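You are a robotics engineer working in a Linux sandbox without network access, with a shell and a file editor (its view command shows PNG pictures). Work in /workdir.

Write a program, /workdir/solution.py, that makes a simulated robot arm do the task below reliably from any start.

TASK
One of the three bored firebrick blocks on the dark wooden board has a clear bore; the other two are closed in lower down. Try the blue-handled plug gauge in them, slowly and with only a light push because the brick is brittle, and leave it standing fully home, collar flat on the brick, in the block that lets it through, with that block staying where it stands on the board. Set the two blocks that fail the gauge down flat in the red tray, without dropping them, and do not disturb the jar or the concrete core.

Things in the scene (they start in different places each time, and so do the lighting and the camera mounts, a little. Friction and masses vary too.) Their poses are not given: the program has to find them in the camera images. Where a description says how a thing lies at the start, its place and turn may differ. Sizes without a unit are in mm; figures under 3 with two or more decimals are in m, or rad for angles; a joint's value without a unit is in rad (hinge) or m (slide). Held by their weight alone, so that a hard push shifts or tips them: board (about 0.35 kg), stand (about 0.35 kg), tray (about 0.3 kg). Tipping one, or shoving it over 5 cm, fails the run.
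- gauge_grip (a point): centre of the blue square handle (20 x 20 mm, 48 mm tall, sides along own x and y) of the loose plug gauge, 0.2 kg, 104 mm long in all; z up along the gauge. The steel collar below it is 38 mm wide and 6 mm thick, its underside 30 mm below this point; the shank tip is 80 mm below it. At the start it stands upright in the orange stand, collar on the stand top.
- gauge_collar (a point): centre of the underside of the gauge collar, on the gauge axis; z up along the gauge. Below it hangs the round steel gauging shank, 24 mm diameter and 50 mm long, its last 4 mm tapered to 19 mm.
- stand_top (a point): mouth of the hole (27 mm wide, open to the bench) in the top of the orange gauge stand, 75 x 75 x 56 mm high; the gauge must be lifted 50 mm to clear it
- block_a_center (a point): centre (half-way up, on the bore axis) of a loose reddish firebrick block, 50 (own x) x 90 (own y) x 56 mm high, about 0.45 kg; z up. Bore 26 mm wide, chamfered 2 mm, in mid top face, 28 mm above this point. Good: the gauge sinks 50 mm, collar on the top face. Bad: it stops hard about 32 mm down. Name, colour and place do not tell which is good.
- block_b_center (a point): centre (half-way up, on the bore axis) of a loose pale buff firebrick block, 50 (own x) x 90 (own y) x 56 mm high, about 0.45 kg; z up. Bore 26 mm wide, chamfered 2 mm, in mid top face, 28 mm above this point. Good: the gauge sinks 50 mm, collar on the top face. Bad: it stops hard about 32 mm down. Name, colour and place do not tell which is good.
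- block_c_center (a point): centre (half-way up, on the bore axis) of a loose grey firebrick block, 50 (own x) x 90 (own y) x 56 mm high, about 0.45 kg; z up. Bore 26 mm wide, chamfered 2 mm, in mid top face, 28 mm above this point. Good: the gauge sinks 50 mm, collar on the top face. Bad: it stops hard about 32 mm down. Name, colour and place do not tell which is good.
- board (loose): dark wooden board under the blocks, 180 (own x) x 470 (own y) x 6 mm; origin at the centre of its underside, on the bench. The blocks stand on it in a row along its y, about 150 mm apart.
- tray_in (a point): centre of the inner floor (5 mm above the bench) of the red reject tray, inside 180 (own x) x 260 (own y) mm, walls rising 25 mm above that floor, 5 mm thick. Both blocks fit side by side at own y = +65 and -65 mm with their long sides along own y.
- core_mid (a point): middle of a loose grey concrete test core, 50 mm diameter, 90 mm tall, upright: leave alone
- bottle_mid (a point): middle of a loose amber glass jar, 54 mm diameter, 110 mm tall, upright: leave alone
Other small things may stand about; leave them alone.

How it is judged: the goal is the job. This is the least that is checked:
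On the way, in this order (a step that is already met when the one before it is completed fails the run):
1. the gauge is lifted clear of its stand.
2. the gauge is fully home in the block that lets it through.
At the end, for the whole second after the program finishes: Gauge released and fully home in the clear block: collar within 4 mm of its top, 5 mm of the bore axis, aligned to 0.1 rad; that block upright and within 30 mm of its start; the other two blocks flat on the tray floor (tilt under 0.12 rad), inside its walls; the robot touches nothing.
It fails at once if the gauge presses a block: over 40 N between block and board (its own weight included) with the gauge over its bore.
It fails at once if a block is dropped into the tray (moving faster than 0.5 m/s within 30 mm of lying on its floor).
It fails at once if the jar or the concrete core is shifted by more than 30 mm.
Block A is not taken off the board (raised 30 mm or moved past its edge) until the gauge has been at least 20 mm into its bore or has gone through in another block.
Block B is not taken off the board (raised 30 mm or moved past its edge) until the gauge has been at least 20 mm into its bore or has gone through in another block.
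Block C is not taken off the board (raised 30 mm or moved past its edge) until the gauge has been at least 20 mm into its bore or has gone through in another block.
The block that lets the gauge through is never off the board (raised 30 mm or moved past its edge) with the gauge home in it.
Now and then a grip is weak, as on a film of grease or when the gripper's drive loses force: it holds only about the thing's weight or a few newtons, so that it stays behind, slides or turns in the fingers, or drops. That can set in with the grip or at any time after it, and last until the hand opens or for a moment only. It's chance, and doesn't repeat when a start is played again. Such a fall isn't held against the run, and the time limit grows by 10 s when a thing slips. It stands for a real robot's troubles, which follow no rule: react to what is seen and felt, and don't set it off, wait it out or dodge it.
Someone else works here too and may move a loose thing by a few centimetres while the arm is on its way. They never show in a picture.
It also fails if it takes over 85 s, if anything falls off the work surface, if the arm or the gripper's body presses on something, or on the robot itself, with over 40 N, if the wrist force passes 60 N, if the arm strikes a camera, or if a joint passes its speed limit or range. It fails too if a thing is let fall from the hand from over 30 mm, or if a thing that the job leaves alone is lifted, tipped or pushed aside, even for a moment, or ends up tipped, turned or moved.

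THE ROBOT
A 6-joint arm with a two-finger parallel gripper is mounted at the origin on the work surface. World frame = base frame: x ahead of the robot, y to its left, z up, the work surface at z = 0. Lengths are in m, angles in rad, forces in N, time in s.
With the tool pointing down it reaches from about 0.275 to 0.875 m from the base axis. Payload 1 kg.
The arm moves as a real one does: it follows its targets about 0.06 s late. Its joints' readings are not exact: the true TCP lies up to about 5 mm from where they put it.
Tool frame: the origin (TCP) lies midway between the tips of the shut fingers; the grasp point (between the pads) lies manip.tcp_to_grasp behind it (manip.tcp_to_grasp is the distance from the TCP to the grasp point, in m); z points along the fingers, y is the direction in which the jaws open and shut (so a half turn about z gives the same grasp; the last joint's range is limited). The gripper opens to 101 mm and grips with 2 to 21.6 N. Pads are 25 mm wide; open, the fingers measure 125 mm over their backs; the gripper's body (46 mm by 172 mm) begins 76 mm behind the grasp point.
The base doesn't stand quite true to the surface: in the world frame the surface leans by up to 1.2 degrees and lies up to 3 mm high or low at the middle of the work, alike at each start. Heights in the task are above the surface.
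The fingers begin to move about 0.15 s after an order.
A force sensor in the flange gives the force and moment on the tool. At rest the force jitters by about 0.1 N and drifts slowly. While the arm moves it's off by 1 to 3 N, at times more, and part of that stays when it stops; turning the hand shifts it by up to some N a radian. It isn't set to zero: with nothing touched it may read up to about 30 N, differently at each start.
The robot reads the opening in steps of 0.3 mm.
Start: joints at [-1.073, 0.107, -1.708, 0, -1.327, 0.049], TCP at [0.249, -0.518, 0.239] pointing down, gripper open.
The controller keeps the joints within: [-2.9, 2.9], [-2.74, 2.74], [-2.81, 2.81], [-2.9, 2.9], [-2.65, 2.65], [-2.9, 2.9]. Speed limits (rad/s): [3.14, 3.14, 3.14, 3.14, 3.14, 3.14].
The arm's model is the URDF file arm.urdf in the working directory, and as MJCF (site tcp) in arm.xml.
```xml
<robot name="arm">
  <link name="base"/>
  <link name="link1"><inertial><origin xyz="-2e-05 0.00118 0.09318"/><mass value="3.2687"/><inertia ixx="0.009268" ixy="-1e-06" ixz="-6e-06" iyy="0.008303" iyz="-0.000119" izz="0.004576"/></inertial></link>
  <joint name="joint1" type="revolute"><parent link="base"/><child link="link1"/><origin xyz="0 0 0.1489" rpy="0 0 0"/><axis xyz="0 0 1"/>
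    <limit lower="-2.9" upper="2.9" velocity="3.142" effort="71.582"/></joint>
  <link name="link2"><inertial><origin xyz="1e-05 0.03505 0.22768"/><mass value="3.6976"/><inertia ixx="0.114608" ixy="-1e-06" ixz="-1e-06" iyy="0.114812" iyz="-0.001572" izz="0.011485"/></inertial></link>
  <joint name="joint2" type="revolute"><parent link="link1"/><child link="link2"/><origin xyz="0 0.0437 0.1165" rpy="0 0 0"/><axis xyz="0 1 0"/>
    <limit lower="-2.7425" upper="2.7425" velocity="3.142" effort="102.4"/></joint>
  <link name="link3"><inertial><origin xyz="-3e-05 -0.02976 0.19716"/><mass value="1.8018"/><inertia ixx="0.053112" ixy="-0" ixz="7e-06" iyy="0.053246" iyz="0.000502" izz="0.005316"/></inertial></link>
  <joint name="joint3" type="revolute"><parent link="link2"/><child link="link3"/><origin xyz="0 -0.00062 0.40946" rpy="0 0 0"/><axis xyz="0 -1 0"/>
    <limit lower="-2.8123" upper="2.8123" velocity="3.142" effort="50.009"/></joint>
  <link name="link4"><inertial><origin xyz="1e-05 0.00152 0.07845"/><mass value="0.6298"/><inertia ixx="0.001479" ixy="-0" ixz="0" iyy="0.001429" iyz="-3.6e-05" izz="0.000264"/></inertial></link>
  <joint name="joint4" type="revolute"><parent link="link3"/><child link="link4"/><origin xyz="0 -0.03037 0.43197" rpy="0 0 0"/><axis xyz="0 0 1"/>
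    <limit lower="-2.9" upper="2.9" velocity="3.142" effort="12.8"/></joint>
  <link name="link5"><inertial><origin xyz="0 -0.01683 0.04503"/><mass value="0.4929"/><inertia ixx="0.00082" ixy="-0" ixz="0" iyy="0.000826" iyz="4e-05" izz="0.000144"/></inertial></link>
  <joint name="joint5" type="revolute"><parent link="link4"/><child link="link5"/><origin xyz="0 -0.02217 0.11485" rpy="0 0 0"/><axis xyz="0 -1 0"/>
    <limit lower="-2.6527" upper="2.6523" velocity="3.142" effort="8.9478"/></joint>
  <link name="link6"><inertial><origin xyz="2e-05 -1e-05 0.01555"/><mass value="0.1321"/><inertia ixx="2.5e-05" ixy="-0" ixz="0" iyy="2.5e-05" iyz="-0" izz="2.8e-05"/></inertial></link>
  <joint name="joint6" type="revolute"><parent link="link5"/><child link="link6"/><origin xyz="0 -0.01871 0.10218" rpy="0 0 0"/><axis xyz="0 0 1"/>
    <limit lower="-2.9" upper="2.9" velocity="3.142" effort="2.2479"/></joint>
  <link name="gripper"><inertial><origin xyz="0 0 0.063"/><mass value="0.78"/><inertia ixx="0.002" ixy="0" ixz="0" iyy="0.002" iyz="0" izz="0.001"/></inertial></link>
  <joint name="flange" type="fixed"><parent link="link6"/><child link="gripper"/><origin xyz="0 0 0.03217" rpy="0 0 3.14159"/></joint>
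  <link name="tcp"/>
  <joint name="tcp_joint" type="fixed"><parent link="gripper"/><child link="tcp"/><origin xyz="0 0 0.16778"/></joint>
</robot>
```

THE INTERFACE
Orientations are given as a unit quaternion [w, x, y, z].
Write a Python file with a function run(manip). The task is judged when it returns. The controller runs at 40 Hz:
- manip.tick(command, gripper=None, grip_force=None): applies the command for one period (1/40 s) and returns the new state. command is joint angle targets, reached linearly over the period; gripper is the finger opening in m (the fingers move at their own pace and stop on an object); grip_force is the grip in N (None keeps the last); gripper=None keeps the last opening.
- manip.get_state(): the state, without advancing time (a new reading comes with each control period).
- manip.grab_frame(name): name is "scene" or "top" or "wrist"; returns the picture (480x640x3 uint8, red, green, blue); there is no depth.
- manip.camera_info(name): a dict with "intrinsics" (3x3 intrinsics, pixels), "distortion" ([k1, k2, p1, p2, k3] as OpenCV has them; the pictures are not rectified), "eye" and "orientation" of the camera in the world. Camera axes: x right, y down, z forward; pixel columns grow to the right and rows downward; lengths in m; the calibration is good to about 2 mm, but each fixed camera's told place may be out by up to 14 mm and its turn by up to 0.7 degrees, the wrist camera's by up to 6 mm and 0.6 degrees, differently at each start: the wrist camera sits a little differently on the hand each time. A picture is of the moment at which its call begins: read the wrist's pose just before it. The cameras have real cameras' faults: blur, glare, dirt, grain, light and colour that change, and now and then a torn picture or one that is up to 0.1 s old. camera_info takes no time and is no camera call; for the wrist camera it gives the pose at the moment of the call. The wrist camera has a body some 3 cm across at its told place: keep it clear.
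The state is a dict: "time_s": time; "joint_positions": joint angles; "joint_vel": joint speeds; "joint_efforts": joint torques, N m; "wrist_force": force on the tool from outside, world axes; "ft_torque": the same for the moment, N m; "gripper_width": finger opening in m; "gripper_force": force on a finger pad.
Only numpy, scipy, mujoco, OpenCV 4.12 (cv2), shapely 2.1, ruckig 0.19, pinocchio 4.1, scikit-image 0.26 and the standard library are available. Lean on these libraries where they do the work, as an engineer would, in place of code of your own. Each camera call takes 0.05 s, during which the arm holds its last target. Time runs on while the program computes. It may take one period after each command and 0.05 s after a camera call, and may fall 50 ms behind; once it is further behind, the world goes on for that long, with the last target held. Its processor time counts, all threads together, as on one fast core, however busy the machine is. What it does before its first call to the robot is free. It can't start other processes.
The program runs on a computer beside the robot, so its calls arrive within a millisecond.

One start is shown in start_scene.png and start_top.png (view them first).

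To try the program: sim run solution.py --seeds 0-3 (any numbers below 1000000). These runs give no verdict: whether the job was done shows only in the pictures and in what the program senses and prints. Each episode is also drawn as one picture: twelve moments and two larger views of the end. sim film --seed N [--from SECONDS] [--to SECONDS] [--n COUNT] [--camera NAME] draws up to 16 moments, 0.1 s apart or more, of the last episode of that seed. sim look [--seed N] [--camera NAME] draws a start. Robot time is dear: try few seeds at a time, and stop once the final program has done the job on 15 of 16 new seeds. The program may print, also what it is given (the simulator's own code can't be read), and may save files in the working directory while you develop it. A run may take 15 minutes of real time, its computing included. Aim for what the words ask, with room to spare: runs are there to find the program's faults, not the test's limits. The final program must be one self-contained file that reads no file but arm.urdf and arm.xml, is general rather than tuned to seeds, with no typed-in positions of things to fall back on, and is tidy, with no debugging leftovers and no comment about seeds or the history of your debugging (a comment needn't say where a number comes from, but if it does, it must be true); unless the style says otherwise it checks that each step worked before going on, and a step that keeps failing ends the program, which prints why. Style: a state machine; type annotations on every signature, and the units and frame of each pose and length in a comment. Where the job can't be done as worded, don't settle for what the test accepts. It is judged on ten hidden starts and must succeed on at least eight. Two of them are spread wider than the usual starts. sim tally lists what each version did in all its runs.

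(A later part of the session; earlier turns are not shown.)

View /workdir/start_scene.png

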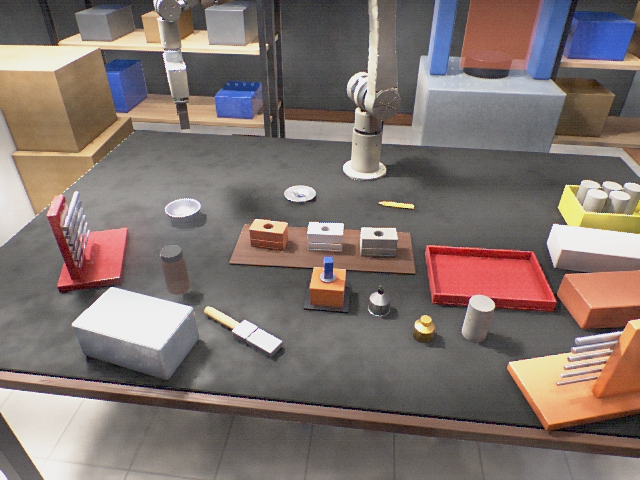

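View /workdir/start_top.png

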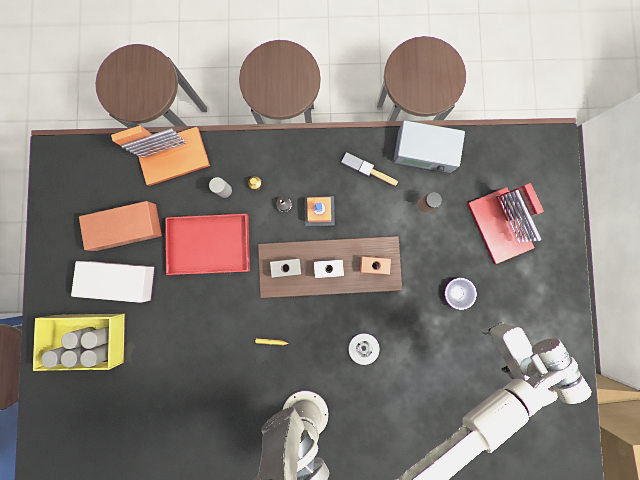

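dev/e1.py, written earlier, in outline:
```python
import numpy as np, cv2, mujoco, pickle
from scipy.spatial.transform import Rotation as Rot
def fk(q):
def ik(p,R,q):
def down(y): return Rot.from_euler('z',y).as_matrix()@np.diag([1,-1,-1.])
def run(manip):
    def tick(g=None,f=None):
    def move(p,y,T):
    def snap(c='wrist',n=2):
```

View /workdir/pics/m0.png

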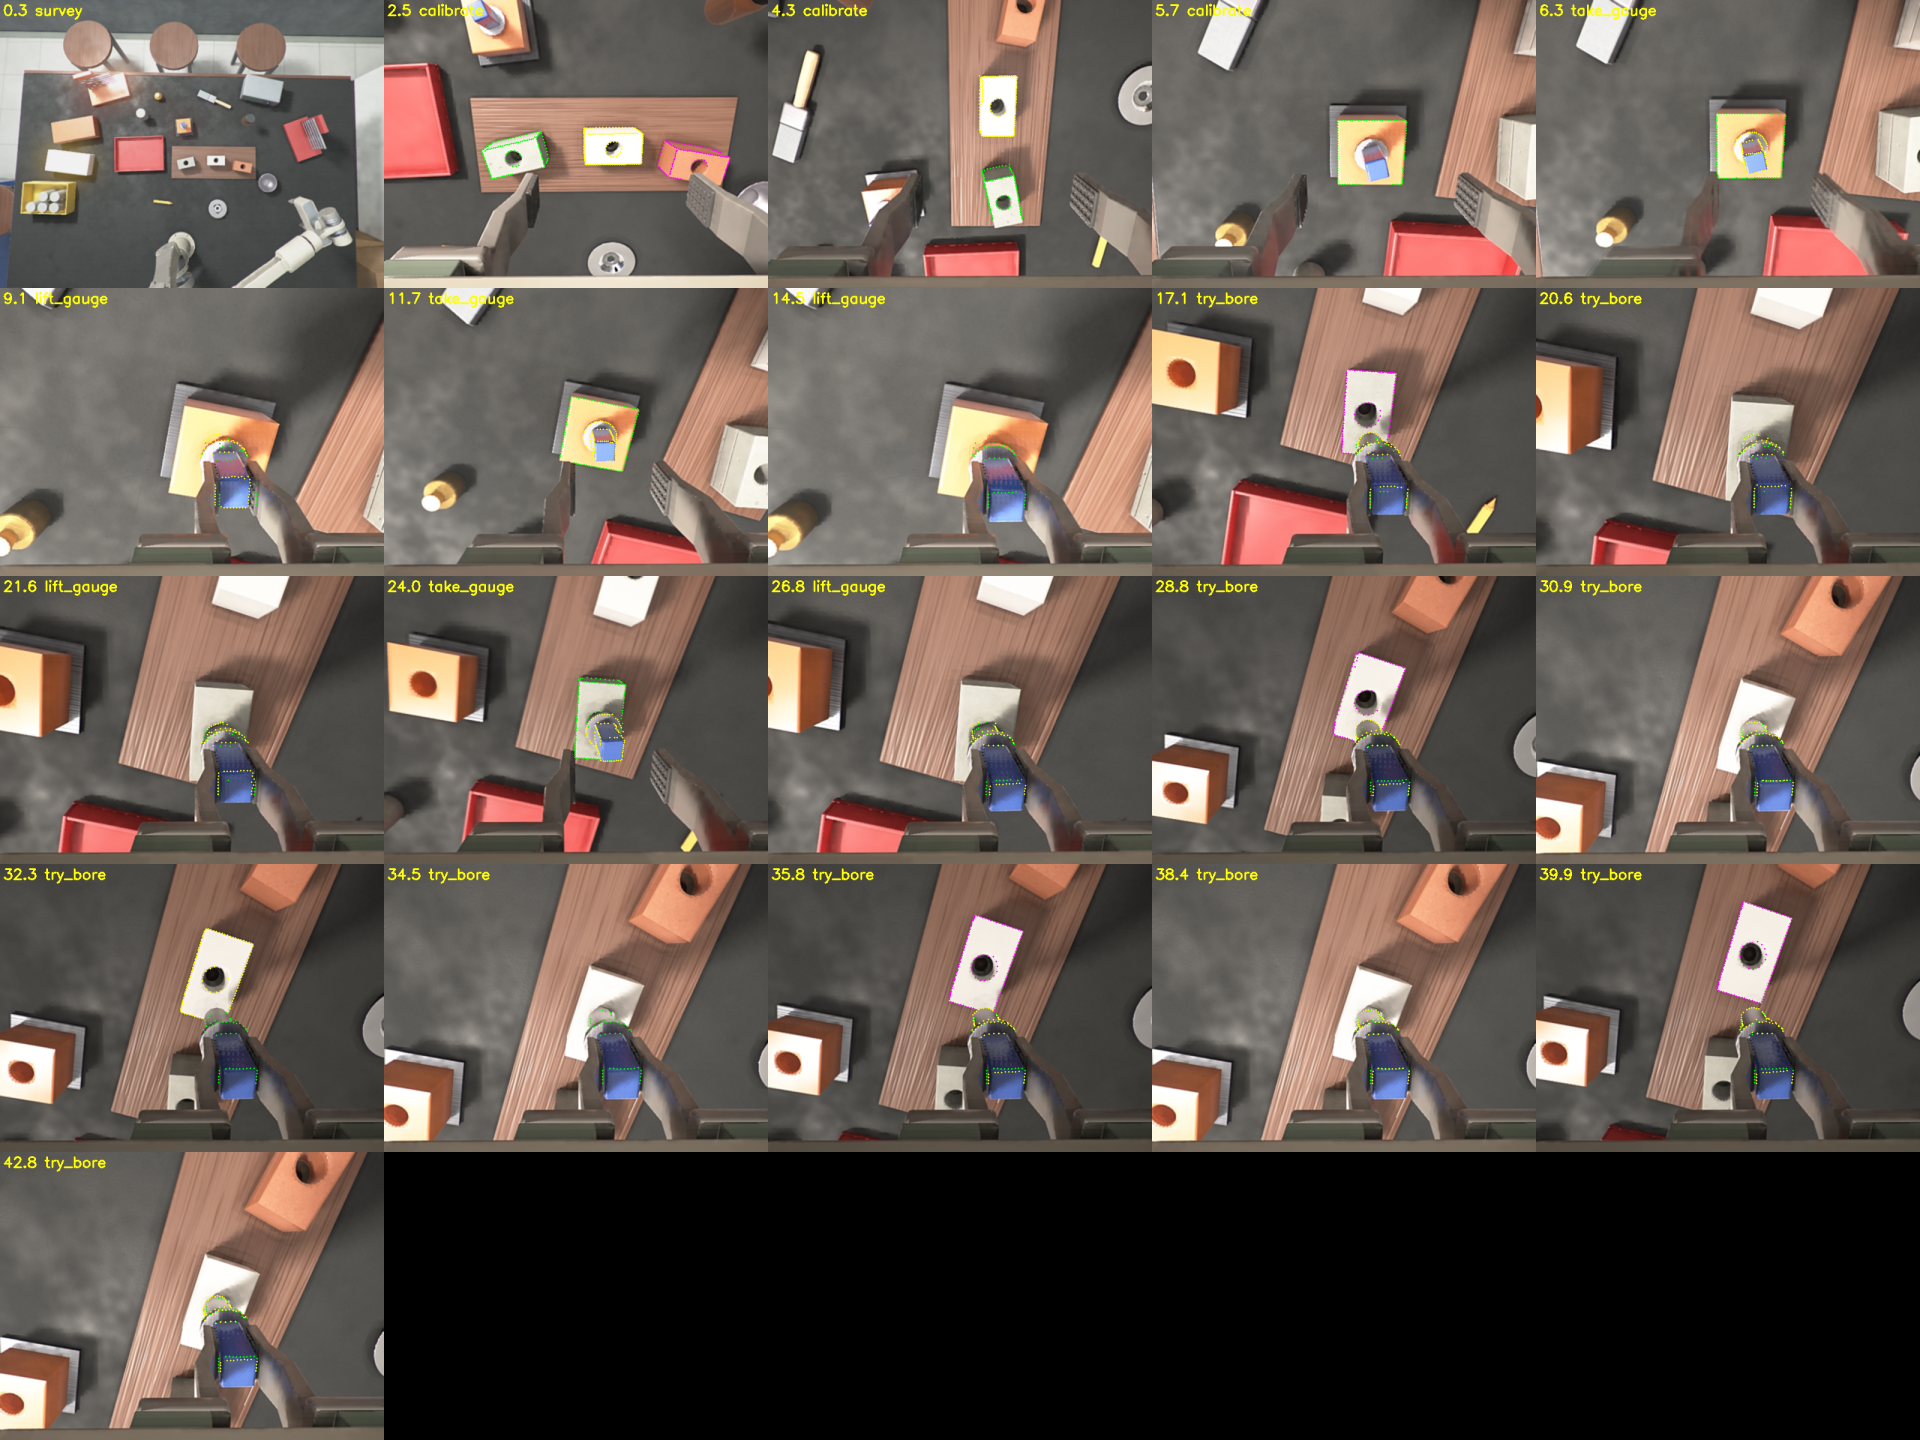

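```bash
cd /workdir; cat > dev/plot.py <<'E'
import sys,pickle,numpy as np
np.set_printoptions(suppress=True,precision=1,linewidth=150)
sys.path.insert(0,'/workdir/dev');from e1 import fk
V,T=pickle.load(open(f'/workdir/data/r{sys.argv[1]}.pkl','rb'))
a,b,k=float(sys.argv[2]),float(sys.argv[3]),int(sys.argv[4])
for r in T[(T[:,0]>=a)&(T[:,0]<=b)][::k]:print('%.2f'%r[0],r[1:4],'%.1f %.1f'%(r[4]*1e3,r[5]),fk(r[6:12])[0]*1e3,fk(r[12:18])[0]*1e3)
E
python3 dev/plot.py 0 7.6 10.4 4; echo; python3 dev/plot.py 0 13.2 22 6; sim tally
```

```text
7.60 [ 3.5 -0.4  0.6] 51.9 0.0 [649.3  -2.   84.3] [649.1  -2.1  88. ]
7.70 [ 3.5 -0.4  0.2] 51.9 0.0 [649.3  -1.9  77.8] [648.9  -2.   80.2]
7.80 [ 3.4 -0.8 -0.1] 51.9 0.0 [649.3  -1.8  74. ] [648.9  -1.9  75. ]
7.90 [ 3.3 -0.2  0.3] 51.9 0.0 [649.3  -1.8  72.5] [649.1  -1.8  72.7]
8.00 [ 3.6 -0.1  0.3] 51.9 0.0 [649.3  -1.8  72.3] [649.4  -1.8  72.4]
8.10 [ 3.8 -0.2  0.2] 51.9 0.0 [649.3  -1.8  72.3] [649.7  -1.8  72.7]
8.20 [ 3.7 -0.2  0. ] 46.1 0.0 [649.3  -1.8  72.3] [649.4  -1.8  72.4]
8.30 [ 3.6 -0.2  0.4] 33.1 0.0 [649.3  -1.8  72.3] [649.5  -1.8  72.6]
8.40 [ 3.8 -0.7 -0.4] 20.4 21.0 [649.3  -1.8  72.3] [649.6  -1.8  72.5]
8.50 [ 3.6 -0.6 -0. ] 20.4 21.0 [649.3  -1.8  72.3] [649.6  -1.8  72.5]
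8.60 [ 4.  -0.3 -0.1] 19.9 11.8 [649.3  -1.8  74.2] [649.5  -1.8  72.5]
8.70 [ 4.5  0.  -1.2] 19.9 6.1 [649.3  -1.9  79.3] [648.3  -1.6  73.8]
8.80 [ 3.6  0.2 -0.4] 19.9 6.0 [649.3  -2.   84.4] [648.3  -1.6  80.7]
8.90 [ 3.2 -0.4 -0.4] 19.9 6.0 [649.3  -2.   86.3] [648.7  -1.9  86.1]
9.00 [ 3.7 -0.2 -0. ] 19.9 6.0 [649.3  -2.   86.3] [648.9  -1.8  86.5]
9.10 [3.5 0.  0.1] 19.9 6.0 [649.3  -2.   86.3] [648.8  -1.8  86.5]
9.47 [ 2.9 -0.1  0.2] 19.9 6.0 [649.3  -2.   86.3] [649.2  -1.8  86.5]
9.57 [ 2.9 -0.1  0.5] 19.9 6.0 [649.3  -2.   85.6] [649.2  -1.8  86.5]
9.67 [ 3.3 -0.3  1.2] 19.9 6.0 [649.3  -1.9  82.6] [650.6  -1.9  85.7]
9.77 [ 3.6 -0.2  1.4] 19.9 6.0 [649.3  -1.9  79.6] [650.8  -1.9  82.5]
9.87 [3.5 0.1 0.9] 19.9 6.0 [649.3  -1.9  76.6] [650.8  -1.8  79.1]
9.97 [ 4.2 -0.5  0.8] 19.9 6.0 [649.3  -1.8  73.6] [650.8  -1.8  76. ]
10.07 [4.5 0.5 0.5] 19.9 6.0 [649.3  -1.8  72.7] [650.4  -1.8  72.9]
10.17 [ 3.6 -0.3 -0.2] 19.9 6.0 [649.3  -1.8  74. ] [648.6  -1.9  72.1]
10.27 [ 3.7 -0.4 -0.3] 19.9 6.0 [649.3  -1.8  74. ] [648.6  -1.8  72.6]
10.37 [ 3.2 -0.3 -0.3] 25.7 0.0 [649.3  -1.8  74. ] [648.4  -1.9  72.9]

13.22 [ 3.5 -0.5  0.3] 51.9 0.0 [647.6  -1.7  72.7] [647.3  -1.7  73. ]
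13.37 [ 3.5 -0.1  0.1] 51.9 0.0 [647.6  -1.7  72.3] [647.9  -1.7  72.6]
13.52 [ 3.6 -0.3  0.2] 48.9 0.0 [647.6  -1.7  72.3] [647.7  -1.7  72.4]
13.67 [3.9 0.2 0.2] 29.5 0.0 [647.6  -1.7  72.3] [647.9  -1.6  72.6]
13.82 [ 4.2 -0.3 -0.1] 19.9 21.0 [647.6  -1.7  72.3] [648.2  -1.5  72.5]
13.97 [ 5.  -0.1 -1.2] 19.9 21.0 [647.6  -1.7  75.3] [648.2  -1.5  72.5]
14.12 [ 4.2  0.2 -2.5] 19.9 21.0 [647.6  -1.8  83.4] [645.7  -1.6  77.6]
14.27 [ 3.1  0.  -1.4] 19.9 21.0 [647.7  -1.8  86.3] [646.5  -1.5  86.1]
14.42 [ 3.5 -0.6 -1.8] 19.9 21.0 [647.7  -1.8  86.3] [645.9  -1.6  85.3]
14.72 [ 2.9  0.2 -1.8] 19.9 21.0 [647.7  -1.8  86.7] [647.   -1.6  86.1]
14.87 [ 3.1 -0.4 -2.1] 19.9 21.0 [647.7  -1.9  91.5] [646.8  -1.7  87.9]
15.02 [ 3.  -0.8 -2.4] 19.9 21.0 [647.7  -2.  103. ] [647.1  -1.8  97.3]
15.17 [ 4.   0.4 -1. ] 19.9 21.0 [647.8  -2.2 119.4] [647.9  -2.1 113.5]
15.32 [ 3.1  0.  -1.8] 19.9 21.0 [647.9  -2.5 136.5] [648.2  -2.4 131.5]
15.47 [ 3.8  0.1 -1.8] 19.9 21.0 [647.9  -2.6 150. ] [648.4  -2.6 146.9]
15.62 [ 3.8  0.2 -0.9] 19.9 21.0 [648.   -2.7 157. ] [648.3  -2.7 156. ]
15.77 [ 4.4  0.1 -1.5] 19.9 21.0 [648.   -2.7 158.3] [647.9  -2.7 158.2]
15.92 [ 4.9 -0.2 -1.8] 19.9 21.0 [644.   -2.6 158.3] [647.4  -2.8 157.9]
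16.07 [ 4.  -0.4 -2.6] 19.9 21.0 [622.8  -2.  158.4] [634.   -3.2 158.8]
16.22 [ 5.4 -0.3 -0.9] 19.9 21.0 [582.3  -0.7 158.5] [600.   -2.1 159.6]
16.37 [ 3.4 -0.5 -1.2] 19.9 21.0 [531.6   0.8 158.7] [551.3  -0.5 161. ]
16.52 [ 2.7 -0.4 -1.7] 19.9 21.0 [484.5   2.3 158.8] [500.7   1.2 162.1]
16.67 [ 2.4 -0.7 -1. ] 19.9 21.0 [453.    3.3 158.9] [462.2   2.5 162.6]
16.82 [ 2.6 -0.3 -1.6] 19.9 21.0 [441.6   3.6 159. ] [443.7   3.1 162.8]
16.97 [ 3.7  0.  -1.4] 19.9 21.0 [441.    3.6 159. ] [441.8   3.2 161.4]
17.42 [ 4.   0.2 -1. ] 19.9 21.0 [441.    3.6 159. ] [441.3   3.6 159.1]
17.57 [ 3.7  0.7 -1. ] 19.9 21.0 [441.6   1.9 157.3] [441.5   3.5 158.6]
17.72 [ 3.7  0.5 -0.7] 19.9 21.0 [443.6  -4.1 151.4] [443.1  -0.9 154.2]
17.87 [ 3.1  0.6 -1.6] 19.9 21.0 [446.4 -12.1 143.5] [445.3  -9.1 146. ]
18.02 [ 3.4 -0.7 -1.4] 19.9 21.0 [448.4 -18.1 137.7] [447.5 -16.6 138.6]
18.17 [ 4.1 -0.5 -1.4] 19.9 21.0 [449.  -19.8 136. ] [448.6 -19.9 135.6]
18.32 [ 4.2 -0.2 -1.1] 19.9 21.0 [449.  -19.8 136. ] [449.  -19.9 135.8]
18.47 [ 3.8 -0.3 -1.3] 19.9 21.0 [449.  -19.8 133.5] [449.6 -19.9 135.2]
18.62 [ 4.1  0.3 -1.4] 19.9 21.0 [449.  -19.7 130.5] [449.1 -19.9 131.8]
18.77 [ 3.2  1.  -0.9] 19.9 21.0 [449.  -19.7 127.5] [448.9 -19.4 128.8]
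18.92 [ 3.4  0.5 -0.7] 19.9 21.0 [449.  -19.7 124.5] [448.8 -19.3 125.4]
19.07 [ 3.6  0.6 -1.2] 19.9 21.0 [449.  -19.6 121.5] [448.8 -19.3 122.5]
19.22 [ 2.9  0.9 -0.9] 19.9 21.0 [449.  -19.6 118.5] [448.9 -19.3 119.5]
19.37 [ 3.   1.  -0.7] 19.9 21.0 [448.9 -19.6 115.5] [448.8 -19.3 116.5]
19.52 [ 3.2  1.  -0.9] 19.9 21.0 [448.9 -19.5 112.5] [448.9 -19.2 113.5]
19.67 [ 3.2  1.4 -0.8] 19.9 21.0 [448.9 -19.4 109.5] [448.8 -19.2 110.5]
19.82 [ 3.3  1.4 -0.7] 19.9 21.0 [448.8 -19.3 106.5] [448.9 -19.2 107.5]
19.97 [ 2.7  1.8 -0.3] 19.9 21.0 [448.8 -19.2 103.5] [448.8 -19.2 104.6]
20.12 [2.9 1.3 1.4] 19.9 21.0 [448.6 -19.  100.5] [448.8 -19.1 101.6]
20.27 [0.3 1.3 6.2] 19.9 21.0 [448.4 -18.7  98.6] [449.1 -19.1 101.5]
20.42 [1.  1.1 5. ] 19.9 21.0 [448.1 -18.7 100.9] [449.  -19.  101.5]
20.57 [2.  1.1 2.6] 19.9 21.0 [448.1 -18.7 101. ] [448.8 -19.  101.6]
20.98 [2.2 0.9 3.5] 19.9 21.0 [448.1 -18.7 101.5] [448.8 -19.  101.5]
21.12 [ 4.9  1.  -2.6] 19.9 21.0 [448.2 -18.7 108. ] [447.5 -18.8 102. ]
21.27 [ 3.8  0.  -1.2] 19.9 21.0 [448.2 -18.8 114.5] [446.9 -18.9 111.5]
21.43 [ 4.1 -0.3 -1.5] 19.9 21.0 [448.2 -18.8 115. ] [447.3 -19.  114.2]
21.84 [ 3.6 -0.1 -1.6] 19.9 21.0 [448.2 -18.8 115. ] [447.9 -19.  114.8]
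21.99 [ 3.6 -0.  -1.7] 19.9 21.0 [448.2 -18.8 114.3] [448.  -18.9 114.9]
version 1, dev/e0.py: 1 runs, on seeds 1; peak wrist force 0 N, highest fall 0 mm, largest shift of a thing to be left alone 0 mm
version 2, dev/e1.py: 1 runs, on seeds 1; peak wrist force 1 N, highest fall 0 mm, largest shift of a thing to be left alone 0 mm
version 3, dev/e2.py: 1 runs, on seeds 2; peak wrist force 8 N, highest fall 0 mm, largest shift of a thing to be left alone 2 mm
version 4, dev/dbg.py: 1 runs, on seeds 3; peak wrist force 7 N, highest fall 0 mm, largest shift of a thing to be left alone 4 mm
The program as it stands hasn't run.
```

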